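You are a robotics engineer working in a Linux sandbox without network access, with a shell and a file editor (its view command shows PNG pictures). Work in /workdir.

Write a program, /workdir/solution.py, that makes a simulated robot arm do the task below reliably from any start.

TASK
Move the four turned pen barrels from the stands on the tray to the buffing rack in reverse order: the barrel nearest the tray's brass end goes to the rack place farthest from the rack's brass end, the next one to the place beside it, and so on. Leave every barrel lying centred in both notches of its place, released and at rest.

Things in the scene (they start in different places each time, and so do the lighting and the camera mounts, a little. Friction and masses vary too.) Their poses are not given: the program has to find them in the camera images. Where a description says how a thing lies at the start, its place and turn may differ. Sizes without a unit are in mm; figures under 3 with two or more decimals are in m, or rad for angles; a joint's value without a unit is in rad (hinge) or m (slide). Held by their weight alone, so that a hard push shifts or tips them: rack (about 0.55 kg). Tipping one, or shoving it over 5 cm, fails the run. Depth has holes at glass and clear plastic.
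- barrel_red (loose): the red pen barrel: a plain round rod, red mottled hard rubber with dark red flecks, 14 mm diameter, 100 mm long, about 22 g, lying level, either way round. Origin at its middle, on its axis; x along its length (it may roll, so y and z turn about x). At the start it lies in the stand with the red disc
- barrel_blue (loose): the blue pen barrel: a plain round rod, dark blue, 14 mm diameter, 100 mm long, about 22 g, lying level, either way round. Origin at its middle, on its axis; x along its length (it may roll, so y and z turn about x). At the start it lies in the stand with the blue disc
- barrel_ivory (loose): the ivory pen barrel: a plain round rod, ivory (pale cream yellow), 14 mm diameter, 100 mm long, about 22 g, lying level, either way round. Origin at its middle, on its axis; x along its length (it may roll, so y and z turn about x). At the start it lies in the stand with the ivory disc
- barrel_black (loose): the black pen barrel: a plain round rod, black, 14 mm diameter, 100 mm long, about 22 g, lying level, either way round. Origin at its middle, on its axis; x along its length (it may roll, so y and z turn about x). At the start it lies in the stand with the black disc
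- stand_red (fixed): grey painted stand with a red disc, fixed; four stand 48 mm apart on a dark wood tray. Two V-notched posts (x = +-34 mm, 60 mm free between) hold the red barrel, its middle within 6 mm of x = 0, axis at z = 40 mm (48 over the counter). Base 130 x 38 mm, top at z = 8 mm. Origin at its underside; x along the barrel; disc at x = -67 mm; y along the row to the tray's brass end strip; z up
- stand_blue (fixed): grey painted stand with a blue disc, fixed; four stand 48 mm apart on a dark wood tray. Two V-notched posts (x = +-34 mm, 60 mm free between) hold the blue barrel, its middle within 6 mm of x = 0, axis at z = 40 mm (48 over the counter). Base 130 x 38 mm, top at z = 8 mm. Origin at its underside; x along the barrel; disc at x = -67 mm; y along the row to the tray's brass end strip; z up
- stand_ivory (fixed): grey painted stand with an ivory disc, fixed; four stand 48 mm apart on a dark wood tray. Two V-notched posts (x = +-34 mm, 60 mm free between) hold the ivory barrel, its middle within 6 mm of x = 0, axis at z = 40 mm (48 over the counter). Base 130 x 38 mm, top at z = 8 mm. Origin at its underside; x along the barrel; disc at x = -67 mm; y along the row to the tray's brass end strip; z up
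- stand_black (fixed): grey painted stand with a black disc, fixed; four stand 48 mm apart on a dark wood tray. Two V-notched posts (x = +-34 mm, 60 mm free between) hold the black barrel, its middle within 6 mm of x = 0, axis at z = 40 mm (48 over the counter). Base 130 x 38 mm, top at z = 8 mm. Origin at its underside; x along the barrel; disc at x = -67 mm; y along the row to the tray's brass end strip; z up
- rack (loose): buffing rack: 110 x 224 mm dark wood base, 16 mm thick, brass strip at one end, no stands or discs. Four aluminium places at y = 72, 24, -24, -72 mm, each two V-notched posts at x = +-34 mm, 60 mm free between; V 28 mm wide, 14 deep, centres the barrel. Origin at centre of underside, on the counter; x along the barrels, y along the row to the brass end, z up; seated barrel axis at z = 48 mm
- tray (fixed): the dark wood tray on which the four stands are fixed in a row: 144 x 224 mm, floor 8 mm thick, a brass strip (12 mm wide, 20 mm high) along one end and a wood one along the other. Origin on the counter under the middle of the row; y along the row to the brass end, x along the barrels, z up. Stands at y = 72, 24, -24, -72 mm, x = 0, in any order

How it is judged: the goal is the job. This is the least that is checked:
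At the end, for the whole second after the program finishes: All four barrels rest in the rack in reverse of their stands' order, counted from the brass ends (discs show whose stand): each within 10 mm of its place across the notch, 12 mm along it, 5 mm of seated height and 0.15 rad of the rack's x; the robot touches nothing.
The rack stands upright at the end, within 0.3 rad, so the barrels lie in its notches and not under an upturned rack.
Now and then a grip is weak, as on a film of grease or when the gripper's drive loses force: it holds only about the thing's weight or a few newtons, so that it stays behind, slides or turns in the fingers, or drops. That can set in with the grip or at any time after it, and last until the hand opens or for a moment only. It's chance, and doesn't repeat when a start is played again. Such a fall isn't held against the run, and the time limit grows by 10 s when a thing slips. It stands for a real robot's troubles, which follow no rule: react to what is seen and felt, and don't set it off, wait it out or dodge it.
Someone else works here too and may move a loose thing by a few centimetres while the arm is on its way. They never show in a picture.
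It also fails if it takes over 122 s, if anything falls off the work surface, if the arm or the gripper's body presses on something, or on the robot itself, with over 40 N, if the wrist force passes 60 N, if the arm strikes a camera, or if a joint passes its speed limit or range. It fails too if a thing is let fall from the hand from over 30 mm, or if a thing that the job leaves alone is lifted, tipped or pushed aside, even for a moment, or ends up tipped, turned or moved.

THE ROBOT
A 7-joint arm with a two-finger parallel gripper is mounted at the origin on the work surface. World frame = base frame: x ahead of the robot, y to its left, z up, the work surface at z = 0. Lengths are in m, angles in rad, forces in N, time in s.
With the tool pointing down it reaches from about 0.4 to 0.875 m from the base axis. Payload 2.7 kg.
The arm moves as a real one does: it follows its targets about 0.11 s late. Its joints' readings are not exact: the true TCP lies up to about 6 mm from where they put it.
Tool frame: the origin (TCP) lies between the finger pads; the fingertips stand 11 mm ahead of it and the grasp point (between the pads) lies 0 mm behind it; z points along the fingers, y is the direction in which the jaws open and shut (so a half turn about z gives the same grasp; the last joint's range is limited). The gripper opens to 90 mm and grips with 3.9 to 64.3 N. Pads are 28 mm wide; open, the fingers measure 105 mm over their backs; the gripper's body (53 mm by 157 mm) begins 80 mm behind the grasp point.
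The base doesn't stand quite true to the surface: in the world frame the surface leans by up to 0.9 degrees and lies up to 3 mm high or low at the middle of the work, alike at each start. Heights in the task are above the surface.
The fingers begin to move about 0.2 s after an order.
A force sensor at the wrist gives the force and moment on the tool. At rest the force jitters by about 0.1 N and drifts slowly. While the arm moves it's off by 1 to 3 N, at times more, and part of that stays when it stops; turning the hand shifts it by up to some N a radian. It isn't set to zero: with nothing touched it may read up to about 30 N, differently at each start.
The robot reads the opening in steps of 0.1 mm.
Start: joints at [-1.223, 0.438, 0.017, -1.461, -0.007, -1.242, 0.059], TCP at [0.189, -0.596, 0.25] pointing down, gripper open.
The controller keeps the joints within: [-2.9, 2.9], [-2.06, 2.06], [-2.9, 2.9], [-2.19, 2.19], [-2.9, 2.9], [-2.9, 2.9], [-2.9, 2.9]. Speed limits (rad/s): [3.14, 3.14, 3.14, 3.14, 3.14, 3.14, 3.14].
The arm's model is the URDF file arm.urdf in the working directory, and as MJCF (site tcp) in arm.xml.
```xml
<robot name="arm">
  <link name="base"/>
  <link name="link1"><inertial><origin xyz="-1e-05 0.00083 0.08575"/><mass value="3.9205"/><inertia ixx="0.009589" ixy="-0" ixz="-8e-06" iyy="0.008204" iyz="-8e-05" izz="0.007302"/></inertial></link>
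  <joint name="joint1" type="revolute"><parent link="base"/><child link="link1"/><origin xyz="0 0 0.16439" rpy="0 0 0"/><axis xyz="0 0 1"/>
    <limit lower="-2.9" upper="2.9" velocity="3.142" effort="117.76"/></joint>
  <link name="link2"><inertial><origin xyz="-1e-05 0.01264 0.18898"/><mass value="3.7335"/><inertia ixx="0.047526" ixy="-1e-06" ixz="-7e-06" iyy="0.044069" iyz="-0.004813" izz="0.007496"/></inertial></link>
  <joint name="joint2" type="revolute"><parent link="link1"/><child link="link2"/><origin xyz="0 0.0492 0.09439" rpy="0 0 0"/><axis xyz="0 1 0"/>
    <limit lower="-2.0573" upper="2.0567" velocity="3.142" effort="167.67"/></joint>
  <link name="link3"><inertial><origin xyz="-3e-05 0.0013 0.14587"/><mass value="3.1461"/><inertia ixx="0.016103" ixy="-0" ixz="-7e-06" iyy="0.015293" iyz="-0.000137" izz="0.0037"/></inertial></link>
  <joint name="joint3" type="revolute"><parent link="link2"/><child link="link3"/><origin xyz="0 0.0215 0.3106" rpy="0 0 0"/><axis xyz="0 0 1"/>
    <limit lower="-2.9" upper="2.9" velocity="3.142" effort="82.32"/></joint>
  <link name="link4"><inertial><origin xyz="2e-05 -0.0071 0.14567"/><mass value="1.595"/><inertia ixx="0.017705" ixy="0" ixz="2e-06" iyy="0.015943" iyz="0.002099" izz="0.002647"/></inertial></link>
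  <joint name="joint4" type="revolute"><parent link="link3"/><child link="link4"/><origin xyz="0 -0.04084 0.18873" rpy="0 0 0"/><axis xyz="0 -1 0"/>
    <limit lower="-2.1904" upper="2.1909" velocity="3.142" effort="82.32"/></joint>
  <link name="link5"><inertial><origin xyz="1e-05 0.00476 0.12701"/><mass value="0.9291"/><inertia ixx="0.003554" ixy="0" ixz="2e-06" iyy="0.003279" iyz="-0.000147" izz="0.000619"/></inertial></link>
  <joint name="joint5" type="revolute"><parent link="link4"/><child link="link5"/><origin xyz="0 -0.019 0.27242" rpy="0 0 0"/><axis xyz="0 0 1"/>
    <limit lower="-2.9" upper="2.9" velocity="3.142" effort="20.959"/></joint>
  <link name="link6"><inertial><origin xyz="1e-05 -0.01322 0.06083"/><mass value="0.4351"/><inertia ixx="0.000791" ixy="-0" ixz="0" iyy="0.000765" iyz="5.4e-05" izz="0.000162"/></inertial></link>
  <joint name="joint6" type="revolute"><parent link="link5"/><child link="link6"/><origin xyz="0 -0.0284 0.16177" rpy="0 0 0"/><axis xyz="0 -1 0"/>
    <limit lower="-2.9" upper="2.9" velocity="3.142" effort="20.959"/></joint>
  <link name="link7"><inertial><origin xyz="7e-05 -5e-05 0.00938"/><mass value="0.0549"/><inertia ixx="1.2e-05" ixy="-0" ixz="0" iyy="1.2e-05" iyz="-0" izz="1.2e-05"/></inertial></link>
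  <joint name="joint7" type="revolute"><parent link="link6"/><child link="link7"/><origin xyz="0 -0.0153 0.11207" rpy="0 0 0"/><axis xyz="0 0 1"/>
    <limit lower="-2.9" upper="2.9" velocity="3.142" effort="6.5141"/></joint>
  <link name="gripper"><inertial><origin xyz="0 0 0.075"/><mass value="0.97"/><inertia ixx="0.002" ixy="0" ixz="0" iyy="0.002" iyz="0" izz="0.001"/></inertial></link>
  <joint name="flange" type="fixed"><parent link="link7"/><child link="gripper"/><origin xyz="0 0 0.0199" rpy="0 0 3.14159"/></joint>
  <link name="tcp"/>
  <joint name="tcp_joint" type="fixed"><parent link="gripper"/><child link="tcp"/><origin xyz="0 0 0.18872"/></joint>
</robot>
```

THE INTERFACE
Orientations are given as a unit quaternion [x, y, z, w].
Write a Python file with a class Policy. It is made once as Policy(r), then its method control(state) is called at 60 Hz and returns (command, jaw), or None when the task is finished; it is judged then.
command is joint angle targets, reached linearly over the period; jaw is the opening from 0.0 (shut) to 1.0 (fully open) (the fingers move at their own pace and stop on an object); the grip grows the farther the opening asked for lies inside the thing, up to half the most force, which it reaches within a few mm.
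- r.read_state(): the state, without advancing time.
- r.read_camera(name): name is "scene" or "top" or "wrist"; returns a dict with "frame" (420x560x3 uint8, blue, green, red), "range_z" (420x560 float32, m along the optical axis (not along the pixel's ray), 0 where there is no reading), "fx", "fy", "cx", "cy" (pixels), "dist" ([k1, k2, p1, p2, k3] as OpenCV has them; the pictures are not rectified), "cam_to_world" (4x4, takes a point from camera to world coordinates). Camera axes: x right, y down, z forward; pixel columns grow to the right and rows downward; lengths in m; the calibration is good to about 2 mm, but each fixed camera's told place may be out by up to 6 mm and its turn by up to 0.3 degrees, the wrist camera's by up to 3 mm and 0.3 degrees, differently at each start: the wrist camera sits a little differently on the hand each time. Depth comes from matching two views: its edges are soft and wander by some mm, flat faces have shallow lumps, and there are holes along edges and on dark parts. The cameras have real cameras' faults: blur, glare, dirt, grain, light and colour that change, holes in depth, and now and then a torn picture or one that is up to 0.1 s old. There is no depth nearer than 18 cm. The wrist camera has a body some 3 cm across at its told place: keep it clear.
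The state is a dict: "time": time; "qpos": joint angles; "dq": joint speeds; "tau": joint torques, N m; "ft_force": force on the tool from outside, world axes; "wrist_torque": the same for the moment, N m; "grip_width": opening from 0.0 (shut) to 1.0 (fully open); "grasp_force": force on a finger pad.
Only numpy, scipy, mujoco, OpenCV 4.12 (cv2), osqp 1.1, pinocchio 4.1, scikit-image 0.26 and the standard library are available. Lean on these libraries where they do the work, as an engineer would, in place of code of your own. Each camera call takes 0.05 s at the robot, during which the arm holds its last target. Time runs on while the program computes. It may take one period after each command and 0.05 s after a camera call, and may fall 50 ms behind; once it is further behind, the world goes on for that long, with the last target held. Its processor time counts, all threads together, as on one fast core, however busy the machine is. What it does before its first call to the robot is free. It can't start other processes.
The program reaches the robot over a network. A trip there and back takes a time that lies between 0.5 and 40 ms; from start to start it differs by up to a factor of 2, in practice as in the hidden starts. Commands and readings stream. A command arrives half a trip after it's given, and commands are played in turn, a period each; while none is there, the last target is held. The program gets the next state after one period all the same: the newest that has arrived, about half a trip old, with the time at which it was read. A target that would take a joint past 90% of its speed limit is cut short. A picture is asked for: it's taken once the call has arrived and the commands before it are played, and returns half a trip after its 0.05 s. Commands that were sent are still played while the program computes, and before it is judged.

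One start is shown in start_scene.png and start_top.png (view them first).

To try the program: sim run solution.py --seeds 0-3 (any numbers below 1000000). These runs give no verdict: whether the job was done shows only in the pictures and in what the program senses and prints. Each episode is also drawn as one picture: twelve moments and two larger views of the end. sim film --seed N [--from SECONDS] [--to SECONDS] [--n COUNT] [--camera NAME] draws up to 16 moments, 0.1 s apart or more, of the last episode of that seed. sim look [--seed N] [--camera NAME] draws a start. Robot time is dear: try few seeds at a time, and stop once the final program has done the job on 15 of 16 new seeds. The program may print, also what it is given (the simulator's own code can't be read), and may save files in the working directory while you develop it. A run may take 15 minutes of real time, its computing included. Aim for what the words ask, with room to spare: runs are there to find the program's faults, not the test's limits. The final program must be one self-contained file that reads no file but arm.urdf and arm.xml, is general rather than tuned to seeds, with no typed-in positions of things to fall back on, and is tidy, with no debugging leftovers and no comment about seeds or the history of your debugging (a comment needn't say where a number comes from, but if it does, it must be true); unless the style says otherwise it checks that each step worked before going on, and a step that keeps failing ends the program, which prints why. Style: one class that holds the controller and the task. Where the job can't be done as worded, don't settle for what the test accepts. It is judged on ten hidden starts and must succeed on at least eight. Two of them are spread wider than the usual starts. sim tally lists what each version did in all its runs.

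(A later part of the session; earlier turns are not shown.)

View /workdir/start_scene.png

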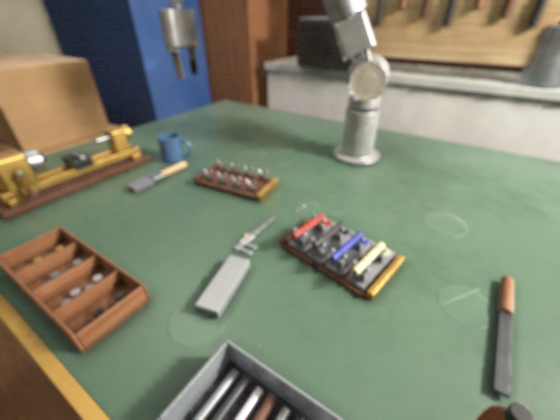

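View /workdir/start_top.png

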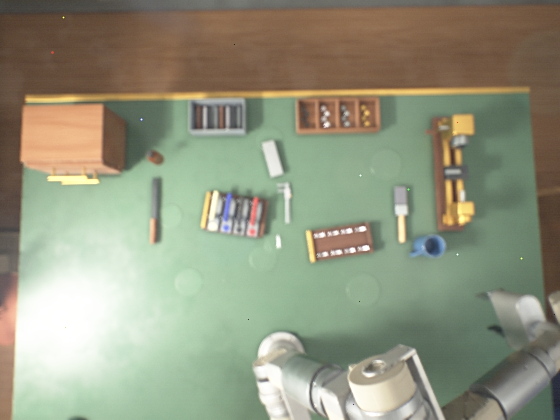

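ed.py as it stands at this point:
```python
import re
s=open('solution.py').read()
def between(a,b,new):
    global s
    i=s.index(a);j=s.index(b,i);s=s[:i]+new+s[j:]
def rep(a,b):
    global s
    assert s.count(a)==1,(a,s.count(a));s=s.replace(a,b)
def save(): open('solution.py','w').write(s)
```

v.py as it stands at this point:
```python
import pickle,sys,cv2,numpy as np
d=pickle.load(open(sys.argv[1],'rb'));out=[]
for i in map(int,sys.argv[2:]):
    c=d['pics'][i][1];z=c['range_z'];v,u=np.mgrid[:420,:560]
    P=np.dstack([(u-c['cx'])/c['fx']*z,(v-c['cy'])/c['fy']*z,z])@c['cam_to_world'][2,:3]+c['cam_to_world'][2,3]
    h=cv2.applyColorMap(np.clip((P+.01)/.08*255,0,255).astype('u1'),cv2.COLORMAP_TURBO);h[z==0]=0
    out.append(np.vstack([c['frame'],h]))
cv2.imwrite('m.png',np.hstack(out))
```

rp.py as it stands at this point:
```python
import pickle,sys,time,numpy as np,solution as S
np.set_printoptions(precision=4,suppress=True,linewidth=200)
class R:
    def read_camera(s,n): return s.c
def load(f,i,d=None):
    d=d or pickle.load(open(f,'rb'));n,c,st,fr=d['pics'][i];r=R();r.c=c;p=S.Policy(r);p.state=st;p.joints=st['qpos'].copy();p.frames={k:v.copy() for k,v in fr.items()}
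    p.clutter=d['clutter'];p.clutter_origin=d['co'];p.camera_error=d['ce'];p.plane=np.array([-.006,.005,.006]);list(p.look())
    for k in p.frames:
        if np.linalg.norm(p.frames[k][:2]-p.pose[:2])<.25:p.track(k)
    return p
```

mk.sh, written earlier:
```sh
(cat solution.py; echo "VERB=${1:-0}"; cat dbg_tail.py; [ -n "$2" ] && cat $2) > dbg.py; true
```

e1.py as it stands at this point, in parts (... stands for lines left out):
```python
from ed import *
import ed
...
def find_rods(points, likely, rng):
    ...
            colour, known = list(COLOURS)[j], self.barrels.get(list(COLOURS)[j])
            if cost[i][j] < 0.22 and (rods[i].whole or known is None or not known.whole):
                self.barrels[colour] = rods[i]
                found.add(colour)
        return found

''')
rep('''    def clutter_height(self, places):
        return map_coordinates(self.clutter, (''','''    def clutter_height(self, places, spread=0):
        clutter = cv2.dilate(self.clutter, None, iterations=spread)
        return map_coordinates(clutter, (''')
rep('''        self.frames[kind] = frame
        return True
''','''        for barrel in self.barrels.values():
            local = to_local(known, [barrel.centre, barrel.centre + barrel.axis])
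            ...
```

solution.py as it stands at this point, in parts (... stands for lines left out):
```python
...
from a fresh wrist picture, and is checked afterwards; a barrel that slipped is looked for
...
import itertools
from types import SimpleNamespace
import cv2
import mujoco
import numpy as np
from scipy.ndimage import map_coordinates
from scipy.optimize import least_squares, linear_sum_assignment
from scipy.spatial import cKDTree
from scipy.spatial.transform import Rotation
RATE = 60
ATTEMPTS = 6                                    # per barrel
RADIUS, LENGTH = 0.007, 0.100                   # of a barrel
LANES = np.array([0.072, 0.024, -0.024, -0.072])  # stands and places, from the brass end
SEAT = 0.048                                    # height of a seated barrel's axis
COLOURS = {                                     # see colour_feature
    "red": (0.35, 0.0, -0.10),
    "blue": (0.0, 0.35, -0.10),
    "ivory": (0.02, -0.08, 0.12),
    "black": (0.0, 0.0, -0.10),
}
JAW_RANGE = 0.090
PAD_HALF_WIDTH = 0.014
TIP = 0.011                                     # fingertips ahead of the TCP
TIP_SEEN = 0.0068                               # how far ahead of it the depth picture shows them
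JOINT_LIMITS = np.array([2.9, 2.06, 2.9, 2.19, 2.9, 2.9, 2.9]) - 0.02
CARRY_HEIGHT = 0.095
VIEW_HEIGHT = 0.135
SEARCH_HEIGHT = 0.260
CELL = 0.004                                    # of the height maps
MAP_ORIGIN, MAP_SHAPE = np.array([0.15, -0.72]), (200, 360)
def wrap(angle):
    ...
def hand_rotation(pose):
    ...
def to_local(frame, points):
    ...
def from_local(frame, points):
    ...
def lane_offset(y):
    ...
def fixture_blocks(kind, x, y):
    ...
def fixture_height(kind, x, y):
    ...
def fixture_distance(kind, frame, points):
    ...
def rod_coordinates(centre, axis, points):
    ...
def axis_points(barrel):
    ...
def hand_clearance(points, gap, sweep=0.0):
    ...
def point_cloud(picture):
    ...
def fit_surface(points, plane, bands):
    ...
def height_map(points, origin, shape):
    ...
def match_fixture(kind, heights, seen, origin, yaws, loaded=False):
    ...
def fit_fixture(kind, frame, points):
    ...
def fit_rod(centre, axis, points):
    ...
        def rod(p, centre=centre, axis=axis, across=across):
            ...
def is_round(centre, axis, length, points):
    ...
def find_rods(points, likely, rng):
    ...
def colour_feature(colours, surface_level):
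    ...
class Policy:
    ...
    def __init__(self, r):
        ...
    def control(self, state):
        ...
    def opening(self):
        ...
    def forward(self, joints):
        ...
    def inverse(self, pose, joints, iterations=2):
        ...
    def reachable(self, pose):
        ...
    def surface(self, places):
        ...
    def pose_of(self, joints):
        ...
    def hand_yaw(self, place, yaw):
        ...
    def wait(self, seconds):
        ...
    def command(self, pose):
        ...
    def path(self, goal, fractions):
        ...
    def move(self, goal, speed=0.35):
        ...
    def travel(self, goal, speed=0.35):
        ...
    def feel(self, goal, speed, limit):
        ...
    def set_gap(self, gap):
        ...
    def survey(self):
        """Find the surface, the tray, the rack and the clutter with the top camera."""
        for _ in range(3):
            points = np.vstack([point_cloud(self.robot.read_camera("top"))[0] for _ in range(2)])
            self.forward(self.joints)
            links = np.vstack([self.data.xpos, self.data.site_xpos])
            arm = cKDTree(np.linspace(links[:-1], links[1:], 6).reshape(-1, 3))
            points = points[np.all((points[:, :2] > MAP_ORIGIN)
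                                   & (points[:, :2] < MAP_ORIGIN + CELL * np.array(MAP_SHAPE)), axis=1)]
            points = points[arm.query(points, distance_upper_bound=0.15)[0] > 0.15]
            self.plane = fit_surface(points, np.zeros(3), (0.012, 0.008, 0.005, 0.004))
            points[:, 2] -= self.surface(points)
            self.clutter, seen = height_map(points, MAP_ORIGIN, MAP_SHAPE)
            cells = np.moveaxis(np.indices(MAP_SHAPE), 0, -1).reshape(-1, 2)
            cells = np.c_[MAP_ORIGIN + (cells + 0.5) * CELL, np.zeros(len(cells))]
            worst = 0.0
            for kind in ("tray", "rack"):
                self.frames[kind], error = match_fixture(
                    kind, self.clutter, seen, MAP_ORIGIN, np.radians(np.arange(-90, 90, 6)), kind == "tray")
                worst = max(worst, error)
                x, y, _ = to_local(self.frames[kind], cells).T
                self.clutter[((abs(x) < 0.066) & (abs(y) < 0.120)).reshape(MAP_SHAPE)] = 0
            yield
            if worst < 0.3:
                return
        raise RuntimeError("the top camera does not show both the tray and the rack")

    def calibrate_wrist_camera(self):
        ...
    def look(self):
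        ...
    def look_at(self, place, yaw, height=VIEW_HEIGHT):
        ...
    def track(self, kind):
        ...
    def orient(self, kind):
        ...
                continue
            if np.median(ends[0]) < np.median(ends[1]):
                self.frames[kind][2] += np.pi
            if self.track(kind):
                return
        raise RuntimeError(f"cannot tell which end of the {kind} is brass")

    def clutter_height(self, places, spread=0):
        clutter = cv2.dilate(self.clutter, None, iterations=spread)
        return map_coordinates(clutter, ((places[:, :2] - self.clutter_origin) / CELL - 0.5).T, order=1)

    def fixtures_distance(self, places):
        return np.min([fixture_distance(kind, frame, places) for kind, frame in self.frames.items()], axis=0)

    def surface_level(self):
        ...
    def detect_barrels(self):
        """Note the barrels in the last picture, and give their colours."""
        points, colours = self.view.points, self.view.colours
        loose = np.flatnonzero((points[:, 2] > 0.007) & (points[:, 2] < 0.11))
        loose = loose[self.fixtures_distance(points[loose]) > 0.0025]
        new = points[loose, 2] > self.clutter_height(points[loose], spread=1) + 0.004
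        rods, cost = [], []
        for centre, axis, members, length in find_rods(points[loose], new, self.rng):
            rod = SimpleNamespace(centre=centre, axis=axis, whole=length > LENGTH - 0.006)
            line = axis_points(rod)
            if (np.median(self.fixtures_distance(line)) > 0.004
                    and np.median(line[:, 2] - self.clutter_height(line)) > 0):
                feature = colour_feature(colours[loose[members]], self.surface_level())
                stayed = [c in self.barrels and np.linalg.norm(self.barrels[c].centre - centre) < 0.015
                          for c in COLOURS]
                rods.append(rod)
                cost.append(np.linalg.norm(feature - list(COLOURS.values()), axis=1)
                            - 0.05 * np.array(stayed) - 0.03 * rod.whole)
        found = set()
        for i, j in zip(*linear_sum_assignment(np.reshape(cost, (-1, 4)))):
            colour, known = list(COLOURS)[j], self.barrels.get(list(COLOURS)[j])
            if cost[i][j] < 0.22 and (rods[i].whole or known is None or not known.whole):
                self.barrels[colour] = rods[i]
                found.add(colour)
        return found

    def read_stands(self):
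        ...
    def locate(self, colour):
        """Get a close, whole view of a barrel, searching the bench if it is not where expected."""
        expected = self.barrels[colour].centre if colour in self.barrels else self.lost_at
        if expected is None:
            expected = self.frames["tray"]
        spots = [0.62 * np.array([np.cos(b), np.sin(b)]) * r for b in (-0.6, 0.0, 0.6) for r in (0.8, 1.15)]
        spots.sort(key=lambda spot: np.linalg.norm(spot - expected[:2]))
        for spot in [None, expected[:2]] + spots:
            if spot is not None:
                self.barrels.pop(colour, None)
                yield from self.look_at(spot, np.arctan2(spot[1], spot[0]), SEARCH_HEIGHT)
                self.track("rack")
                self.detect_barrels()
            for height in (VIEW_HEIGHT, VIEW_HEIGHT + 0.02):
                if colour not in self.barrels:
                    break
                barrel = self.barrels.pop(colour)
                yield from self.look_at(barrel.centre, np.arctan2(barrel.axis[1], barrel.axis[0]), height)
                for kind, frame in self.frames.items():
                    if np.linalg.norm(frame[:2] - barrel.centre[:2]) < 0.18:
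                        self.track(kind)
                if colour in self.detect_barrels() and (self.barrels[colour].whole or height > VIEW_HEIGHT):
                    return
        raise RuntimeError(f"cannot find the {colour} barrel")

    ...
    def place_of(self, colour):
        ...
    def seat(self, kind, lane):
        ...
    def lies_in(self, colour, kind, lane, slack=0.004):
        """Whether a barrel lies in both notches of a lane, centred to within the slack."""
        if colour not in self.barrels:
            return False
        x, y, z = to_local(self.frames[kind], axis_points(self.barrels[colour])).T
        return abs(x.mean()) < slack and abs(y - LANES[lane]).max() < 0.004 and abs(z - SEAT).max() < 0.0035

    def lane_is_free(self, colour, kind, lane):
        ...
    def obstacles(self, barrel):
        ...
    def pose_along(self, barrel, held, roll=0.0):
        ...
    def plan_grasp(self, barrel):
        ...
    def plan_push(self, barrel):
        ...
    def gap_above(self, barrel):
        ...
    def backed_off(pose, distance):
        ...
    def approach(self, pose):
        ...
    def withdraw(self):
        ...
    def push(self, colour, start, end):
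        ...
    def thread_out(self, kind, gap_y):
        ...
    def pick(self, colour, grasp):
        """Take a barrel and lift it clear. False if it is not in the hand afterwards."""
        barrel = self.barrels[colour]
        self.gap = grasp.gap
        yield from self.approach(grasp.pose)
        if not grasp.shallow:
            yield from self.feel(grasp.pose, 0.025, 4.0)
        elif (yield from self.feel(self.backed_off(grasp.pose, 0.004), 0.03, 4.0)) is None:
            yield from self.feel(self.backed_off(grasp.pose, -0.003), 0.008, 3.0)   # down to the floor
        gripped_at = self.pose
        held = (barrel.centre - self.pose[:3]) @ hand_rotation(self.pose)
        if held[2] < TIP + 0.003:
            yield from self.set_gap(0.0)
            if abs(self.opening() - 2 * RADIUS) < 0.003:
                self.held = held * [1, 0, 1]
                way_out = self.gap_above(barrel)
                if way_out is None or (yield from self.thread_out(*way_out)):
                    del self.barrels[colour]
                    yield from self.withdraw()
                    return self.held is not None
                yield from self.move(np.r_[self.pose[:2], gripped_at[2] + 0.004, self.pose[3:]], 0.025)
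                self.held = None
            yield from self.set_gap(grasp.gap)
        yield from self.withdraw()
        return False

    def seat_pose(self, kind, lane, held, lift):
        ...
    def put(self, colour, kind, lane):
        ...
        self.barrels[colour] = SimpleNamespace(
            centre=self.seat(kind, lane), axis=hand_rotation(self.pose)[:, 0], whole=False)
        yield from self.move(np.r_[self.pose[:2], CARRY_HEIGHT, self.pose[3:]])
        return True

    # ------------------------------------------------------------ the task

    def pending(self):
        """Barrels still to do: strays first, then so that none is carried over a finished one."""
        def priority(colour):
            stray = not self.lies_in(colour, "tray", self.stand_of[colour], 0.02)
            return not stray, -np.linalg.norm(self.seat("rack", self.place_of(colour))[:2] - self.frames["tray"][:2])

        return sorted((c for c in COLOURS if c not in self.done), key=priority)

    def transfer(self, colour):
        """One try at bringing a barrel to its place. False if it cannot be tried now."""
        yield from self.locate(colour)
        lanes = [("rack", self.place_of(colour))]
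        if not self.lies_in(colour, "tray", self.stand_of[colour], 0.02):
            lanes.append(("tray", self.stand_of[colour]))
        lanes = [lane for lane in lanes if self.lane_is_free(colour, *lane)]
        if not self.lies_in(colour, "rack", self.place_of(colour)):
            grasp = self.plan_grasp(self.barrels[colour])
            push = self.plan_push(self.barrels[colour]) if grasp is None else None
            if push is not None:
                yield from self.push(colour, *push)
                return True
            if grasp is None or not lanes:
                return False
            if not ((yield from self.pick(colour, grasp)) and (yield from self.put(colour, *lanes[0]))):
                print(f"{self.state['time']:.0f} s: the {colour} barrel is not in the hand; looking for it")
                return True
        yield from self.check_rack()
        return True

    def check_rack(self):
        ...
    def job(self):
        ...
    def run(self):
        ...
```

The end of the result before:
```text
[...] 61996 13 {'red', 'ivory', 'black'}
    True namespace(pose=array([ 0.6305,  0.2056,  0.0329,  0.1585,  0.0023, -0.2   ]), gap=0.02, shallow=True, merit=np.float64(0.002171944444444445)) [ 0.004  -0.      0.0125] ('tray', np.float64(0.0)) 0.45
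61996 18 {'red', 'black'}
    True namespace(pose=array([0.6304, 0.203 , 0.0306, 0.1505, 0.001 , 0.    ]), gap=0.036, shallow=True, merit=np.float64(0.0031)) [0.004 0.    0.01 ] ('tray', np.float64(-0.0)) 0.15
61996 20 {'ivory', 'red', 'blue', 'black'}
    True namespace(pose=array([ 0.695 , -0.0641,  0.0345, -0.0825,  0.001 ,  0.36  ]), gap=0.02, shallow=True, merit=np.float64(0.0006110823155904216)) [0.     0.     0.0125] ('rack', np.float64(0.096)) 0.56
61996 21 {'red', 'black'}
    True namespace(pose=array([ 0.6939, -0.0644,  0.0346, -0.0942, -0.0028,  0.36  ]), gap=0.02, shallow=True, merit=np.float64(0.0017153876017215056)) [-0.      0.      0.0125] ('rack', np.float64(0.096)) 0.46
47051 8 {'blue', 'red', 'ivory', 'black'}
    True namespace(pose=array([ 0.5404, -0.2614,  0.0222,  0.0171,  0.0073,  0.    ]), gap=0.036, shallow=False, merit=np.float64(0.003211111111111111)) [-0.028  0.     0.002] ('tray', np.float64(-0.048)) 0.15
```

```bash
cd /workdir; cat > e5.py <<'E'
from ed import *
between('    def pending','    def transfer','''    def pending(self):
        """Barrels still to do, in order.

        Strays come first, unless they lie low between the stands, where they are easier to get
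        once their neighbours are gone. The rest go so that none is carried over a finished one.
        """
        def priority(colour):
            if self.lies_in(colour, "tray", self.stand_of[colour], 0.02):
                return 1, -np.linalg.norm(self.seat("rack", self.place_of(colour))[:2] - self.frames["tray"][:2])
            way_out = self.gap_above(self.barrels[colour]) if colour in self.barrels else None
            return 2 if way_out is not None and way_out[0] == "tray" else 0, 0.0

        return sorted((c for c in COLOURS if c not in self.done), key=priority)

''')
rep("self.backed_off(grasp.pose, -0.003)","self.backed_off(grasp.pose, -0.004)")
save()
E
python3 e5.py; rm data/run_*; sed -i 's/^FR=.*/FR={1:.33,4:.3};DROPS=FR/' drop.py; sh mk.sh 0 drop.py; sim run dbg.py --seeds 6,8 | sed 's/np\.[A-Za-z0-9_]*//g; s/array//g';  sed -i 's/^FR=.*/FR={1:.02,4:.55};DROPS=FR/' drop.py; sh mk.sh 0 drop.py; sim run dbg.py --seeds 7,9 | sed 's/np\.[A-Za-z0-9_]*//g; s/array//g'
```

```text
seed 6: ran (84.71 s, 3.84 s of it while the program computed)
  peaks (forces smoothed over 0.04 s; joint_speed as a share of its limit): {'wrist_N': 5.36, 'joint_speed': 0.42}
  printed:
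    4.6 track tray True [  4.1  -4.3 -52. ] pic 7
    4.6 transfer blue
    10.5 DROP 0.33
    12 s: the blue barrel is not in the hand; looking for it
    11.7 transfer blue
    13.0 det pic 9 {'ivory', 'blue'} [('blue', , 'T', ([  97.1, -148.2,    6.7]), 'R', ([  2.3, 122.4,   6.7]), ([ 9.4, -3.3,  0.1]))]
    14.4 det pic 10 {'blue'} [('blue', , 'T', ([  98.8, -145.6,    6.8]), 'R', ([  2.4, 123.7,   6.8]), ([-9.5,  3.1,  0. ]))]
    14.4 grasp (([619.8,  14.8,  18.5]), ([-18.2,   0.1, -20.6]), 0.02, True, (-0.8))
    26.9 det pic 13 {'blue'} [('blue', , 'T', ([ 117.7, -344.4,   47.9]), 'R', ([ 12.6, -71.8,  47.9]), ([ 9.8, -2.2,  0. ]))]
    26.9 transfer blue
    27.9 det pic 14 {'blue'} [('blue', , 'T', ([ 117.5, -344.7,   47.7]), 'R', ([ 13.2, -71.9,  47.7]), ([-9.8,  2.2,  0. ]))]
    27.9 grasp (([ 607.6, -194. ,   45.7]), ([-12.4,   0. ,   0. ]), 0.036, False, (4.0))
    37.0 transfer black
    43.2 DROP 0.30
    44 s: the black barrel is not in the hand; looking for it
    44.2 transfer black
    45.4 det pic 19 {'ivory', 'black', 'blue', 'red'} [('black', , 'T', ([  87.3, -116.6,    6.7]), 'R', ([ -9.2, 157.7,   6.7]), ([-9.9,  1.3,  0. ]))]
    47.1 det pic 20 {'black'} [('black', , 'T', ([  87.7, -114.5,    6.8]), 'R', ([ -6.4, 158. ,   6.8]), ([-9.9,  1.3,  0. ]))]
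    47.1 grasp (([638.6,  35.6,  14.3]), ([-7.5,  0.3,  0. ]), 0.036, True, (3.5))
    59.5 transfer red
    71.3 transfer ivory
    83 s: all four barrels seen in their places
    data/run_58366.pkl camerr [ 0.4  1.  -0.5] {'blue': (0), 'black': (1), 'red': (2), 'ivory': (3)}
      END blue [ 1.2  0.  -0.2]  END black [ 1.5 -0.1 -0.1]  END red [ 1.7  0.  -0.3]  END ivory [ 0.6  0.1 -0.2]
seed 8: ran (67.13 s, 3.52 s of it while the program computed)
  peaks (forces smoothed over 0.04 s; joint_speed as a share of its limit): {'wrist_N': 20.69, 'joint_speed': 0.63}; upsets: ['rack was moved 16 mm at 2.2 s']
  printed:
    2.9 track rack True [10.3 15.2 27.2] pic 6
    4.7 transfer red
    10.8 DROP 0.33
    12 s: the red barrel is not in the hand; looking for it
    12.2 transfer red
    13.5 det pic 9 {'red', 'black', 'ivory'} [('red', , 'T', ([  68. , -250. ,    6.8]), 'R', ([ 40. , 119.9,   6.8]), ([ 9.9, -1.3, -0. ])), ('ivory', , 'T', ([ 130.1, -355.9,   32.4]), 'R', ([124.9,  31.2,  32.4]), ([  0.3, -10. ,  -0. ]))]
    14.9 det pic 10 {'red', 'ivory'} [('red', , 'T', ([  69.8, -249.1,    6.8]), 'R', ([ 43.9, 120.4,   6.8]), ([-9.9,  1.4,  0. ])), ('ivory', , 'T', ([ 132.6, -353.6,   33. ]), 'R', ([128.9,  33. ,  33. ]), ([ 0.1, 10. ,  0. ]))]
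    14.9 grasp (([755.5, -38.2,  12.3]), ([-8.2,  0. ,  0. ]), 0.036, True, (1.0))
    19.5 feel [1.2 0.3 3.1] [0.3 0.  3.7] 
    27.3 det pic 13 {'red'} [('red', , 'T', ([ -33.1, -423.7,   48. ]), 'R', ([-15.9, -72.7,  48. ]), ([-10. ,   0.6,   0. ]))]
    27.3 transfer red
    28.4 det pic 14 {'red'} [('red', , 'T', ([ -32.5, -423.6,   48. ]), 'R', ([-15. , -72.4,  48. ]), ([-10. ,   0.5,  -0. ]))]
    28.4 grasp (([ 657.7, -222.6,   46. ]), ([-2.9, -0.1,  0. ]), 0.036, False, (3.9))
    35.7 feel [-0.1 -1.7  2.6] [ 0.1 -0.1  1.3] held
    37.7 transfer ivory
    40.0 det pic 18 {'red', 'ivory', 'black'} [('red', , 'T', ([ 173.5, -464.6,   28.1]), 'R', ([196.9, -66. ,  28.1]), ([-10. ,   0. ,   0.1])), ('ivory', , 'T', ([ 185.4, -389.9,   27.6]), 'R', ([192.2,   9.4,  27.6]), ([-10. ,  -0.1,   0.1])), ('black', , 'T', ([ 201. , -317.9,   32.9]), 'R', ([191.5,  83.1,  32.9]), ([10., -0., -0.]))]
    40.0 grasp (([ 863.8, -155.5,   33.1]), ([0.8, 0.4, 0. ]), 0.036, True, (3.7))
    47 s: the ivory barrel is not in the hand; looking for it
    47.5 transfer ivory
    49.9 det pic 20 {'red', 'ivory', 'black'} [('ivory', , 'T', ([ 243.9, -372.5,   32.2]), 'R', ([244.3,  37.4,  32.2]), ([ 0.2, 10. , -0. ])), ('black', , 'T', ([ 212.8, -563.5,   32.4]), 'R', ([ 255.5, -155.8,   32.4]), ([-0.1, 10. , -0. ]))]
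    52.0 det pic 21 {'ivory'} [('ivory', , 'T', ([ 188.3, -386. ,   27.4]), 'R', ([193.1,  12.1,  27.4]), ([-10. ,   0.2,   0.1]))]
    52.0 grasp (([ 866.1, -151.2,   32.9]), ([-0.9,  0.4,  0. ]), 0.036, True, (3.7))
    59 s: the ivory barrel is not in the hand; looking for it
    59.4 transfer ivory
    61.6 det pic 23 {'red', 'ivory'} [('ivory', , 'T', ([ 130.7, -528.7,   11.1]), 'R', ([ 167.5, -139.5,   11.1]), ([ 0.2, 10. , -0. ]))]
    63.9 det pic 24 {'red', 'black', 'ivory'} [('black', , 'T', ([ 103.3, -546.6,   33.2]), 'R', ([ 144.6, -162.9,   33.2]), ([  0.1, -10. ,   0. ])), ('ivory', , 'T', ([ 156.4, -604.4,   32.4]), 'R', ([ 208.9, -207.9,   32.4]), ([10. , -0.2, -0.1]))]
    63.9 grasp (([ 852.2, -371.5,   30.5]), ([-1.2,  0.4,  0. ]), 0.036, False, (3.6))
    66 s: stopped: cannot reach [ 0.8 -0.4  0.1]
    data/run_62039.pkl camerr [-0.4 -0.4  0.6] {'red': (0), 'blue': (1), 'ivory': (2), 'black': (3)}
      END black [ 144.6 -234.9  -14.8]  END blue [-77.8 396.6   0.2]  END red [ 1.2  0.6 -0.1]  END ivory [ 208.9 -231.9  -15.6]
seed 6 drawn, picture: /workdir/pics/film_23_6.png
seed 8 drawn, picture: /workdir/pics/film_23_8.png
2 run
seed 7: ran (80.18 s, 3.4 s of it while the program computed)
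  peaks (forces smoothed over 0.04 s; joint_speed as a share of its limit): {'wrist_N': 16.63, 'joint_speed': 0.37}
  printed:
    4.2 track rack True [ -2.3  -4.5 -32.5] pic 6
    6.3 track tray True [-4.3 -2.2 53. ] pic 7
    6.3 transfer ivory
    12.0 DROP 0.02
    14 s: the ivory barrel is not in the hand; looking for it
    14.4 transfer ivory
    16.3 track rack False [0. 0. 0.] pic 9
    16.3 det pic 9 {'ivory', 'red', 'blue', 'black'} [('ivory', , 'T', ([ 15.1, -34.1,  57.2]), 'R', ([-111.3, -477.5,   57.2]), ([ 9.9, -1.6, -0. ]))]
    17.7 det pic 10 {'ivory', 'red', 'blue', 'black'} [('ivory', , 'T', ([ 15. , -33.7,  57.4]), 'R', ([-110.7, -477.6,   57.4]), ([-9.9,  1.5,  0. ]))]
    17.7 grasp (([ 621.3, -220.1,   67.4]), ([-8.5,  0. ,  0. ]), 0.036, True, (3.2))
    30.1 transfer red
    43.3 transfer black
    50.2 DROP 0.55
    51 s: the black barrel is not in the hand; looking for it
    51.1 transfer black
    52.3 det pic 19 {'black', 'red'} [('black', , 'T', ([ 54.1, 281.5,   6.4]), 'R', ([  28.8, -191.6,    6.4]), ([8.4, 5.4, 0. ]))]
    53.9 det pic 20 {'black'} [('black', , 'T', ([ 55.5, 282.2,   6.6]), 'R', ([  30.4, -191.4,    6.6]), ([-8.4, -5.5,  0. ]))]
    53.9 grasp (([713.2,  88.3,  14.1]), ([33.1,  0.1,  0. ]), 0.036, True, (3.4))
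    66.0 transfer blue
    78 s: all four barrels seen in their places
    data/run_61218.pkl camerr [ 0.8 -0.3  0.2] {'blue': (0), 'black': (1), 'red': (2), 'ivory': (3)}
      END ivory [ 0.9 -0.1 -0.3]  END red [ 1.7 -0.1 -0.5]  END black [ 2.3 -0.1 -0.4]  END blue [ 0.9 -0.  -0.6]
seed 9: ran (94.17 s, 4.03 s of it while the program computed)
  peaks (forces smoothed over 0.04 s; joint_speed as a share of its limit): {'wrist_N': 23.07, 'joint_speed': 0.36}; upsets: ['rack was moved 22 mm at 3.2 s']
  printed:
    4.2 track rack True [-23.4 -16.7  20.5] pic 6
    6.3 track tray True [-4.2 -2.7 46.9] pic 7
    6.3 transfer blue
    12.1 DROP 0.02
    15 s: the blue barrel is not in the hand; looking for it
    14.6 transfer blue
    16.4 track rack False [0. 0. 0.] pic 9
    16.4 det pic 9 {'ivory', 'black', 'blue', 'red'} [('blue', , 'T', ([ 44.3, -49. ,  20.4]), 'R', ([ -88.8, -496.8,   20.4]), ([-9.9, -1.4,  0.1]))]
    17.9 det pic 10 {'blue', 'red'} [('blue', , 'T', ([ 43.4, -48.2,  20.7]), 'R', ([ -89.9, -495.8,   20.7]), ([-9.9, -1.6,  0.2]))]
    17.9 grasp (([ 564.9, -222. ,   22.3]), ([9.3, 1. , 0. ]), 0.036, False, (3.3))
    25.0 thread ('tray', (-0.048)) True
    31.3 feel [-0.8 -0.4  3.4] [ 0.1 -0.3  0.8] held
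    33.3 det pic 13 {'blue'} [('blue', , 'T', ([ 76.4, 524.2,  48.2]), 'R', ([-11.7,  72.2,  48.2]), ([-9.7, -2.4,  0. ]))]
    33.3 transfer blue
    34.5 det pic 14 {'blue'} [('blue', , 'T', ([ 77. , 524.3,  48.1]), 'R', ([-11.1,  72.4,  48.1]), ([ 9.7,  2.3, -0. ]))]
    41.8 feel [ 0.9 -1.6  2.5] [-0.1  0.1  0.6] held
    43.8 transfer black
    51.0 DROP 0.55
    52 s: the black barrel is not in the hand; looking for it
    52.2 transfer black
    53.4 det pic 19 {'blue', 'black'} [('black', , 'T', ([124.5, 238.9,   6.6]), 'R', ([  13.7, -216.3,    6.6]), ([-9.7, -2.4,  0.1]))]
    55.0 det pic 20 {'black'} [('black', , 'T', ([122.7, 238.9,   6.8]), 'R', ([  11.9, -216.1,    6.8]), ([ 9.7,  2.4, -0. ]))]
    55.0 grasp (([573.2,  68.9,  14.3]), ([14.1,  0.2,  0. ]), 0.026, True, (3.3))
    59.5 feel [-0.5  0.1  3.5] [-0.   0.   0.8] 
    67.0 transfer ivory
    79.9 transfer red
    92 s: all four barrels seen in their places
    data/run_49224.pkl camerr [0.2 1.2 1.2] {'red': (0), 'ivory': (1), 'black': (2), 'blue': (3)}
      END blue [-0.1  0.3  0.2]  END black [ 0.7 -0.2  0.2]  END ivory [ 0.2 -0.3  0.1]  END red [-0.4 -0.4  0. ]
seed 7 drawn, picture: /workdir/pics/film_25_7.png
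seed 9 drawn, picture: /workdir/pics/film_25_9.png
2 run
```

```bash
cd /workdir; python3 v.py data/run_62039.pkl 10 18 23 24; cat > fp.py <<'E'
from rp import *
import glob
of=S.find_rods
def fr(points,likely,rng):
    for centre,axis,mem,length in of(points,likely,rng):
        line=centre+np.linspace(-.045,.045,19)[:,None]*axis
        on=any(np.all(abs(S.to_local(f,centre)[:2])<[.06,.11]) for f in p.frames.values())
        if not on or centre[2]<.044:
            side = np.cross(axis, [0, 0, 1]);side /= np.linalg.norm(side)
            al, ac, up = ((points - centre) @ np.array([axis, side, np.cross(side, axis)]).T).T
            b = (abs(al) < length / 2) & (abs(ac) < .012) & (up > 0.002) & (up < .012);mis=np.hypot(ac[b],up[b])-.007
            ex=((abs(al)>.056)&(abs(al)<.075)&(abs(ac)<.005)&(abs(up-.006)<.003)).sum()/max(b.sum(),1)*5
            P=p.view.points;i=np.argmin(np.linalg.norm(P-centre-[0,0,.007],axis=1));m=np.linalg.norm(P-P[i],axis=1)<.004
            print(tag,(centre*1e3).round(0),'len %.0f in %.2f med %.2f'%(length*1e3,np.mean(abs(mis)<.0012),np.median(abs(mis))*1e3),'w',(np.percentile(ac[b],[3,97])*1e3).round(1),'ext %.2f clut %.1f'%(ex,np.median(p.clutter_height(line))*1e3),S.colour_feature(p.view.colours[m],p.surface_level()).round(2))
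        yield centre,axis,mem,length
S.find_rods=fr
for f in sorted(glob.glob('data/run_*')):
    d=pickle.load(open(f,'rb'))
    for i,(n,c,st,_) in enumerate(d['pics']):
        if i<6 or abs(st['grip_width']-.149)<.02: continue
        tag=f'{f[9:14]}/{i}';p=load(0,i,d);p.detect_barrels()
E
OPENBLAS_NUM_THREADS=1 python3 fp.py
```

View /workdir/m.png

```text
49224/6 [514. 477.  13.] len 104 in 0.84 med 0.52 w [-7.  5.] ext 0.22 clut 15.4 [ 0.13 -0.07  0.01]
49224/8 [ 510. -455.   13.] len 102 in 0.88 med 0.47 w [-5.9  7.9] ext 0.01 clut 13.1 [ 0.08 -0.07  0.07]
49224/9 [ 542. -227.   20.] len 95 in 0.96 med 0.40 w [-6.5  4.8] ext 0.00 clut 0.0 [-0.02  0.24 -0.07]
49224/10 [ 541. -226.   21.] len 97 in 0.99 med 0.26 w [-5.3  5.6] ext 0.00 clut 0.0 [-0.03  0.2  -0.04]
49224/10 [ 506. -453.   12.] len 91 in 0.87 med 0.47 w [-6.9  5.2] ext 0.00 clut 12.8 [ 0.08 -0.06  0.07]
49224/14 [505. 480.  13.] len 103 in 0.88 med 0.40 w [-7.4  7.3] ext 0.00 clut 16.2 [ 0.1  -0.05  0.04]
49224/19 [579.  70.   7.] len 97 in 0.95 med 0.38 w [-6.5  3.2] ext 0.00 clut 0.6 [-0.    0.02 -0.07]
49224/20 [577.  70.   7.] len 96 in 0.99 med 0.28 w [-5.3  5.8] ext 0.00 clut 0.5 [ 0.01  0.   -0.07]
58366/9 [640.   2.   7.] len 98 in 0.94 med 0.44 w [-5.8  6.4] ext 0.00 clut 0.4 [-0.03  0.24 -0.07]
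58366/10 [641.   3.   7.] len 97 in 0.99 med 0.26 w [-6.1  6.1] ext 0.00 clut 1.3 [-0.04  0.25 -0.06]
58366/19 [638.  35.   7.] len 96 in 0.92 med 0.42 w [-6.4  6.1] ext 0.00 clut 0.2 [-0.02 -0.02 -0.06]
58366/20 [639.  36.   7.] len 97 in 0.99 med 0.28 w [-4.9  6.1] ext 0.00 clut 0.2 [-0.   -0.   -0.09]
61218/8 [ 459. -473.   12.] len 93 in 0.90 med 0.44 w [-5.7  6.9] ext 0.01 clut 14.0 [ 0.03 -0.08  0.08]
61218/19 [708.  86.   6.] len 100 in 0.88 med 0.42 w [-8.2  6.1] ext 0.16 clut 0.6 [-0.05  0.01 -0.11]
61218/20 [710.  86.   7.] len 96 in 0.98 med 0.28 w [-6.1  5.6] ext 0.01 clut 0.5 [-0.06  0.04 -0.06]
62039/9 [726. -35.   7.] len 95 in 0.80 med 0.51 w [-11.3   5.6] ext 0.00 clut 1.1 [ 0.35 -0.04 -0.1 ]
62039/9 [ 806. -130.   33.] len 104 in 0.79 med 0.57 w [-3.9  7.5] ext 0.34 clut 21.4 [ 0.15 -0.08 -0.01]
62039/10 [728. -34.   7.] len 98 in 0.96 med 0.31 w [-6.4  5.9] ext 0.00 clut 1.0 [ 0.32 -0.01 -0.07]
62039/10 [ 806. -128.   33.] len 104 in 0.88 med 0.44 w [-6.2  3.6] ext 0.87 clut 21.5 [ 0.15 -0.08 -0.02]
62039/18 [ 864. -231.   28.] len 105 in 0.85 med 0.55 w [-5.   7.7] ext 0.00 clut 16.1 [ 0.16 -0.09 -0.  ]
62039/18 [ 864. -156.   28.] len 105 in 0.84 med 0.36 w [-7.8  7.7] ext 0.06 clut 17.9 [ 0.15 -0.08  0.  ]
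62039/18 [868. -82.  33.] len 104 in 0.86 med 0.39 w [-9.5  4.1] ext 0.85 clut 22.0 [ 0.13 -0.07  0.  ]
62039/21 [ 866. -151.   27.] len 105 in 0.75 med 0.44 w [-9.8  9.5] ext 0.07 clut 17.7 [ 0.12 -0.06  0.02]
62039/22 [ 881. -218.   12.] len 80 in 0.80 med 0.53 w [-7.1  6.7] ext 0.00 clut 9.4 [ 0.17 -0.09 -0.05]
62039/24 [ 807. -323.   34.] len 104 in 0.89 med 0.38 w [-6.   8.1] ext 0.68 clut 23.8 [ 0.14 -0.07 -0.02]
62039/24 [ 865. -224.   28.] len 104 in 0.81 med 0.44 w [-5.1  7.5] ext 0.05 clut 15.2 [ 0.14 -0.07 -0.  ]
```

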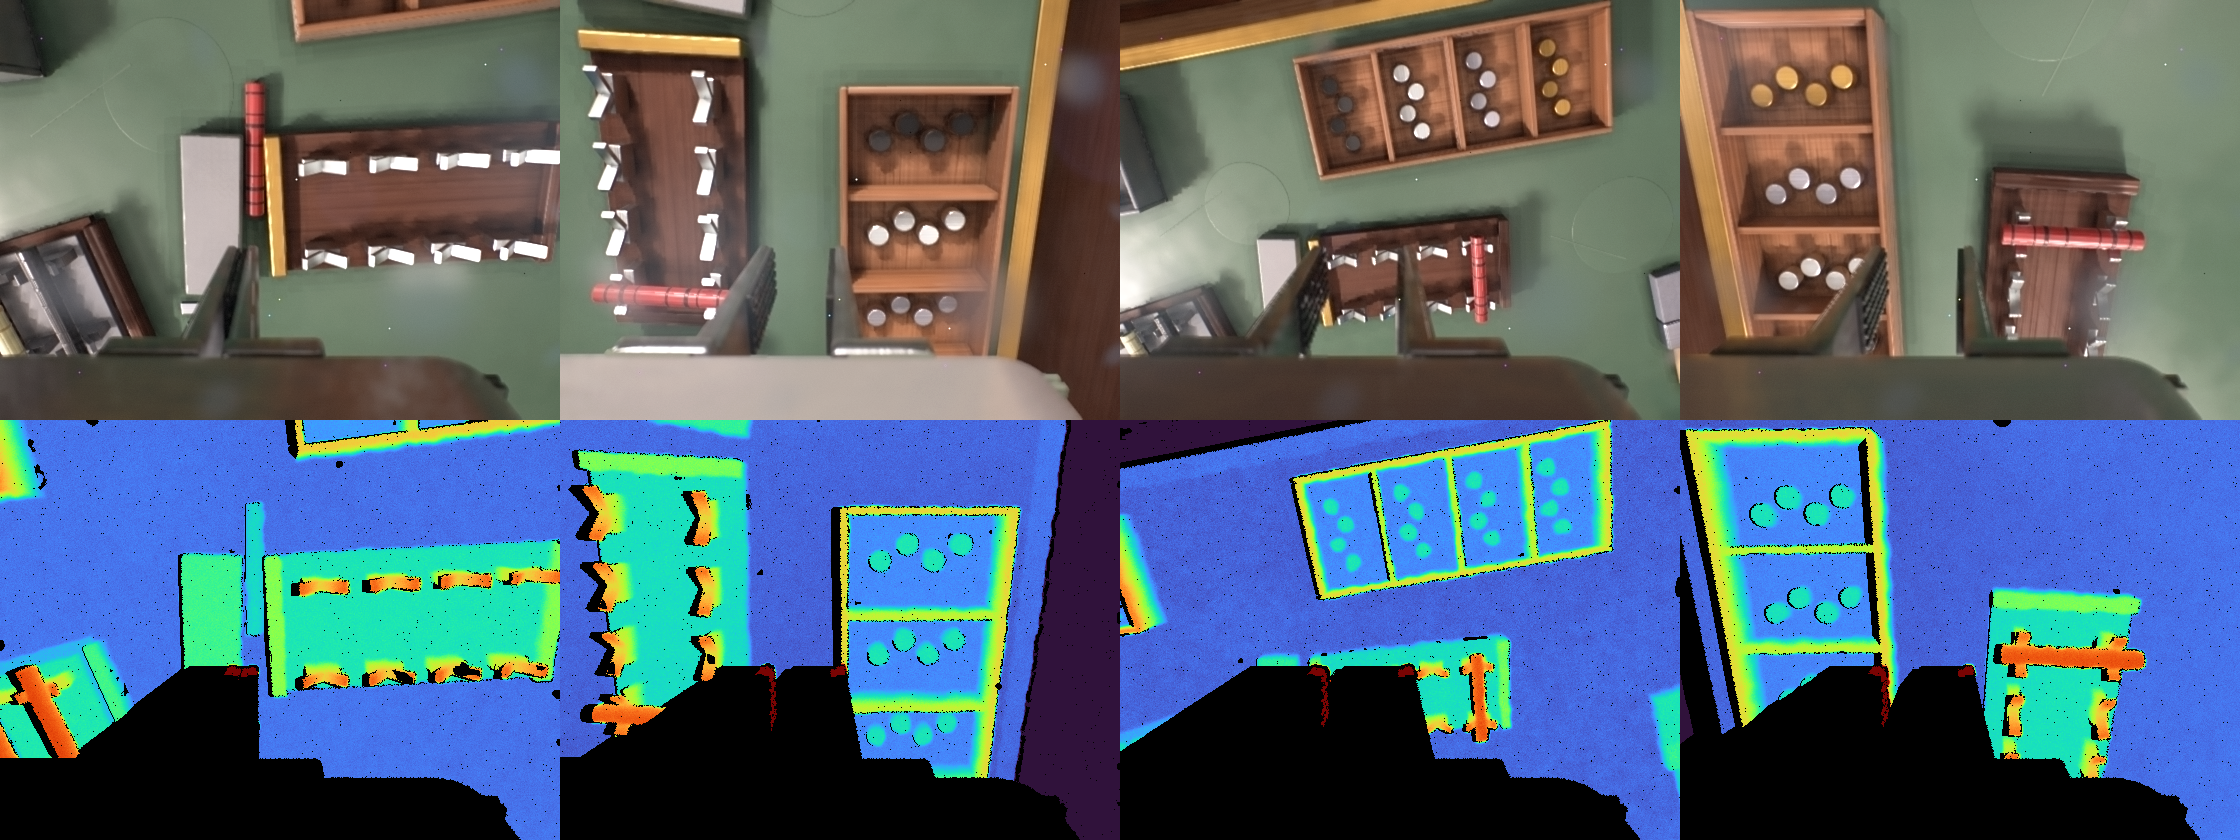

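```bash
cd /workdir; cat > e6.py <<'E'
from ed import *
between('    "red": (','}','''    "red": (0.28, -0.01, -0.07),
    "blue": (-0.03, 0.24, -0.07),
    "ivory": (0.02, -0.08, 0.09),
    "black": (-0.01, 0.0, -0.09),
''')
rep('''            if (np.median(self.fixtures_distance(line)) > 0.004
                    and np.median(line[:, 2] - self.clutter_height(line)) > 0):
''','''            # Thin walls and tool handles look round too, but they were there from the start.
            if np.median(self.fixtures_distance(line)) > 0.004 and np.median(self.clutter_height(line)) < 0.0065:
''')
rep('''        loose = loose[self.fixtures_distance(points[loose]) > 0.0025]
        new = points[loose, 2] > self.clutter_height(points[loose], spread=1) + 0.004
''','''        loose = loose[self.fixtures_distance(points[loose]) > 0.0025]
        new = self.clutter_height(points[loose]) < 0.008
''')
rep('''    def clutter_height(self, places, spread=0):
        clutter = cv2.dilate(self.clutter, None, iterations=spread)
        return map_coordinates(clutter, (''','''    def clutter_height(self, places):
        return map_coordinates(self.clutter, (''')
rep("- 0.05 * np.array(stayed)","- 0.12 * np.array(stayed)")
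rep("cost[i][j] < 0.22","cost[i][j] < 0.15")
rep('''            for kind in ("tray", "rack"):
''','''            for kind, half_width in (("rack", 0.066), ("tray", 0.090)):
''')
rep("(abs(x) < 0.066) & (abs(y) < 0.120)).reshape","(abs(x) < half_width) & (abs(y) < 0.120)).reshape")
rep('''                self.frames[kind], error = match_fixture(
                    kind, self.clutter, seen,''','''                self.frames[kind], error = match_fixture(
                    kind, heights, seen,''')
rep('''            self.clutter, seen = height_map(points, MAP_ORIGIN, MAP_SHAPE)
''','''            heights, seen = height_map(points, MAP_ORIGIN, MAP_SHAPE)
            self.clutter = heights.copy()
''')
rep('''                barrel = self.barrels.pop(colour)
''','''                barrel = self.barrels[colour]
                barrel.whole = False
''')
rep('''            for height in (VIEW_HEIGHT, VIEW_HEIGHT + 0.02):
                if colour not in self.barrels:
                    break
''','''            if colour not in self.barrels:
                continue
            for height in (VIEW_HEIGHT, VIEW_HEIGHT + 0.02):
''')
save()
E
python3 e6.py; cat > fp2.py <<'E'
from rp import *
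import glob
for f in sorted(glob.glob('data/run_*')):
    d=pickle.load(open(f,'rb'))
    for i,(n,c,st,_) in enumerate(d['pics']):
        if i<6 or abs(st['grip_width']-.149)<.02: continue
        p=load(0,i,d);r=p.detect_barrels();print(f[9:14],i,[c+('' if p.barrels[c].whole else '?')+('' if p.barrels[c].centre[2]>.044 else '@%d,%d,%d'%tuple(p.barrels[c].centre*1e3)) for c in sorted(r)])
E
OPENBLAS_NUM_THREADS=1 python3 fp2.py | paste - - ; mkdir -p data/old; mv data/run_* data/old; sh mk.sh 0; sim run dbg.py --seeds 20-27 | sed 's/np\.[A-Za-z0-9_]*//g; s/array//g' | grep -v drawn
```

```text
49224 6 []	49224 7 ['black', 'blue', 'ivory', 'red']
49224 8 ['black', 'blue', 'ivory', 'red']	49224 9 ['black', 'blue@542,-226,20', 'ivory', 'red']
49224 10 ['black?', 'blue@541,-225,20', 'ivory?', 'red']	49224 13 ['blue']
49224 14 ['blue']	49224 17 ['blue']
49224 18 ['black', 'ivory', 'red']	49224 19 ['black@578,70,6', 'blue', 'red?']
49224 20 ['black@577,69,6', 'ivory?', 'red?']	49224 23 ['black', 'blue']
49224 24 ['ivory', 'red']	49224 27 ['black', 'blue', 'ivory']
49224 28 ['red']	49224 31 ['black', 'blue', 'ivory', 'red']
58366 6 []	58366 7 ['black', 'blue', 'ivory', 'red']
58366 8 ['black', 'blue', 'ivory', 'red']	58366 9 ['blue@639,1,6', 'ivory']
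58366 10 ['black?', 'blue@641,3,6', 'red?']	58366 13 ['blue']
58366 14 ['blue']	58366 17 ['blue']
58366 18 ['black', 'ivory', 'red']	58366 19 ['black@638,34,6', 'blue', 'ivory', 'red']
58366 20 ['black@638,35,6', 'red?']	58366 23 ['black', 'blue']
58366 24 ['ivory', 'red']	58366 27 ['black', 'blue', 'red']
58366 28 ['ivory']	58366 31 ['black', 'blue', 'ivory', 'red']
61218 6 []	61218 7 ['black', 'blue', 'ivory', 'red']
61218 8 ['black', 'blue', 'ivory', 'red']	61218 9 ['black', 'blue', 'ivory', 'red']
61218 10 ['black', 'blue', 'ivory', 'red']	61218 13 ['ivory']
61218 14 ['black', 'blue', 'red']	61218 17 ['ivory', 'red']
61218 18 ['black', 'blue']	61218 19 ['black@708,85,6', 'blue?', 'ivory?', 'red']
61218 20 ['black@709,86,6']	61218 23 ['black', 'ivory', 'red']
61218 24 ['blue']	61218 27 ['black', 'blue', 'ivory', 'red']
62039 6 []	62039 7 ['black', 'blue', 'ivory', 'red']
62039 8 ['black', 'blue', 'ivory', 'red']	62039 9 ['black', 'ivory@566,-442,10', 'red@726,-35,6']
62039 10 ['black?', 'red@727,-34,6']	62039 13 ['red']
62039 14 ['red']	62039 17 ['red']
62039 18 []	62039 19 []
62039 20 ['red']	62039 21 []
62039 22 []	62039 23 ['red']
62039 24 ['red']	
seed 20: ran (59.38 s, 2.99 s of it while the program computed)
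  peaks (forces smoothed over 0.04 s; joint_speed as a share of its limit): {'wrist_N': 2.56, 'joint_speed': 0.3}; upsets: ['rack was moved 26 mm at 2.8 s']
  printed:
    4.0 track rack True [-17.9  16.2 -35.2] pic 6
    6.0 transfer red
    19.1 transfer blue
    32.4 transfer ivory
    45.2 transfer black
    58 s: all four barrels seen in their places
    data/run_55455.pkl camerr [0.5 0.3 0.4] {'black': (0), 'ivory': (1), 'blue': (2), 'red': (3)}
      END red [-0.  -0.4 -0.4]  END blue [ 0.8 -0.1 -0.3]  END ivory [ 0.8 -0.2 -0.4]  END black [ 0.6  0.  -0.5]
seed 21: ran (58.88 s, 3.23 s of it while the program computed)
  peaks (forces smoothed over 0.04 s; joint_speed as a share of its limit): {'wrist_N': 2.9, 'joint_speed': 0.34}
  printed:
    3.1 track rack True [ -4.4  -7.7 -11.7] pic 6
    5.2 track tray True [  0.6 -10.5 -24.3] pic 7
    5.2 transfer red
    18.3 transfer ivory
    31.6 transfer blue
    44.5 transfer black
    57 s: all four barrels seen in their places
    data/run_48837.pkl camerr [ 1.2  0.4 -0. ] {'red': (0), 'ivory': (1), 'blue': (2), 'black': (3)}
      END red [ 0.4 -0.1 -0.2]  END ivory [ 0.6 -0.  -0.2]  END blue [ 0.5  0.1 -0.1]  END black [ 0.8  0.1 -0. ]
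seed 22: ran (60.8 s, 3.01 s of it while the program computed)
  peaks (forces smoothed over 0.04 s; joint_speed as a share of its limit): {'wrist_N': 2.31, 'joint_speed': 0.35}
  printed:
    4.0 track rack True [  0.9  -4.1 -22.6] pic 6
    6.2 transfer ivory
    19.6 transfer red
    33.2 transfer blue
    46.3 transfer black
    59 s: all four barrels seen in their places
    data/run_48698.pkl camerr [-0.5  0.8  1.8] {'black': (0), 'blue': (1), 'red': (2), 'ivory': (3)}
      END ivory [-0.8 -0.1 -0.2]  END red [ 1.1 -0.1 -0.2]  END blue [ 0.6  0.  -0.2]  END black [-0.7  0.  -0.1]
seed 23: ran (54.84 s, 3.35 s of it while the program computed)
  peaks (forces smoothed over 0.04 s; joint_speed as a share of its limit): {'wrist_N': 4.75, 'joint_speed': 0.29}; upsets: ['rack was moved 27 mm at 1.9 s']
  printed:
    2.9 track rack True [19.2 16.3 46.1] pic 6
    4.8 track tray True [ -2.6  -4.7 -12.6] pic 7
    4.8 transfer black
    17.3 transfer ivory
    27.7 feel [-0.2 -1.6  2.6] [ 0.  -0.4  3.1] held
    29.6 transfer red
    41.4 transfer blue
    53 s: all four barrels seen in their places
    data/run_60513.pkl camerr [-0.3  0.7 -1.6] {'black': (0), 'ivory': (1), 'red': (2), 'blue': (3)}
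      END black [ 0.6  0.1 -0.1]  END ivory [ 1.4  0.1 -0.1]  END red [ 1.6  0.1 -0. ]  END blue [0.5 0.  0. ]
seed 24: ran (36.03 s, 2.85 s of it while the program computed)
  peaks (forces smoothed over 0.04 s; joint_speed as a share of its limit): {'wrist_N': 1.77, 'joint_speed': 0.42}; upsets: ['rack was moved 35 mm at 2.3 s']
  printed:
    3.5 track rack True [-24.4 -23.8 -26.5] pic 6
    5.4 track tray True [ 1.2 -9.6  0.1] pic 7
    5.4 transfer red
    17.8 det pic 11 {'red'} [('red', , 'T', ([-149.3,  335.5,   47.7]), 'R', ([16.5, 71.6, 47.7]), ([ 9.7, -2.3, -0. ]))]
    17.8 transfer red
    22.8 transfer blue
    35 s: stopped: cannot get a steady view of the rack
    data/run_57292.pkl camerr [ 3.7 -1.9  0.6] {'ivory': (0), 'black': (1), 'blue': (2), 'red': (3)}
      END black [ 229.7 -174.2   -0.2]  END ivory [221.1 -78.8  -0.2]  END red [-0.2 -0.2 -0.4]
seed 25: ran (59.22 s, 2.93 s of it while the program computed)
  peaks (forces smoothed over 0.04 s; joint_speed as a share of its limit): {'wrist_N': 2.41, 'joint_speed': 0.48}
  printed:
    4.9 track tray True [ 8.5 -4.8 29.4] pic 7
    4.9 transfer ivory
    18.2 transfer blue
    29.9 feel [-0.2 -2.   2.3] [ 0.2 -0.1  0.7] held
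    31.8 transfer red
    45.0 transfer black
    57 s: all four barrels seen in their places
    data/run_55193.pkl camerr [-0.3 -1.5 -0.3] {'ivory': (0), 'blue': (1), 'red': (2), 'black': (3)}
      END ivory [ 0.6  0.  -0.3]  END blue [ 2.1 -0.  -0.1]  END red [ 0.6 -0.2 -0.2]  END black [ 0.9 -0.2 -0.2]
seed 26: ran (58.63 s, 2.86 s of it while the program computed)
  peaks (forces smoothed over 0.04 s; joint_speed as a share of its limit): {'wrist_N': 12.57, 'joint_speed': 0.29}
  printed:
    2.8 track rack True [ 6.2 -0.1 16.1] pic 6
    4.9 track tray True [ 8.7 -6.5  3.5] pic 7
    4.9 transfer blue
    18.3 transfer red
    31.9 transfer black
    44.8 transfer ivory
    54.8 feel [-0.2 -1.3  3.5] [-0.  -0.6  4.9] held
    57 s: all four barrels seen in their places
    data/run_58068.pkl camerr [-2.3 -0.5  0.8] {'blue': (0), 'red': (1), 'black': (2), 'ivory': (3)}
      END blue [ 1.2 -0.1 -0.2]  END red [ 1.2  0.  -0.2]  END black [ 1.6 -0.  -0.2]  END ivory [ 1.5 -0.1 -0.2]
seed 27: ran (62.13 s, 2.9 s of it while the program computed)
  peaks (forces smoothed over 0.04 s; joint_speed as a share of its limit): {'wrist_N': 10.09, 'joint_speed': 0.37}; upsets: ['rack was moved 32 mm at 2.8 s']
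  printed:
    4.1 track rack True [-25.2  18.6  37.9] pic 6
    6.4 track tray True [-6.3  1.   5. ] pic 7
    6.4 transfer black
    18.0 feel [-0.2 -1.8  2.7] [-0.1 -0.1  0.9] held
    20.0 transfer ivory
    31.9 feel [-0.3 -1.4  5.2] [ 0.3 -0.8  2. ] held
    33.9 transfer red
    45.5 feel [-0.1 -1.7  3.1] [-0.  -0.3  0.9] held
    47.4 transfer blue
    60 s: all four barrels seen in their places
    data/run_63807.pkl camerr [1.4 2.2 1.2] {'blue': (0), 'red': (1), 'ivory': (2), 'black': (3)}
      END black [ 1.5 -0.2 -0.5]  END ivory [ 3.9 -0.1 -0.4]  END red [ 1.4  0.  -0.5]  END blue [ 0.8  0.2 -0.5]
8 run
```

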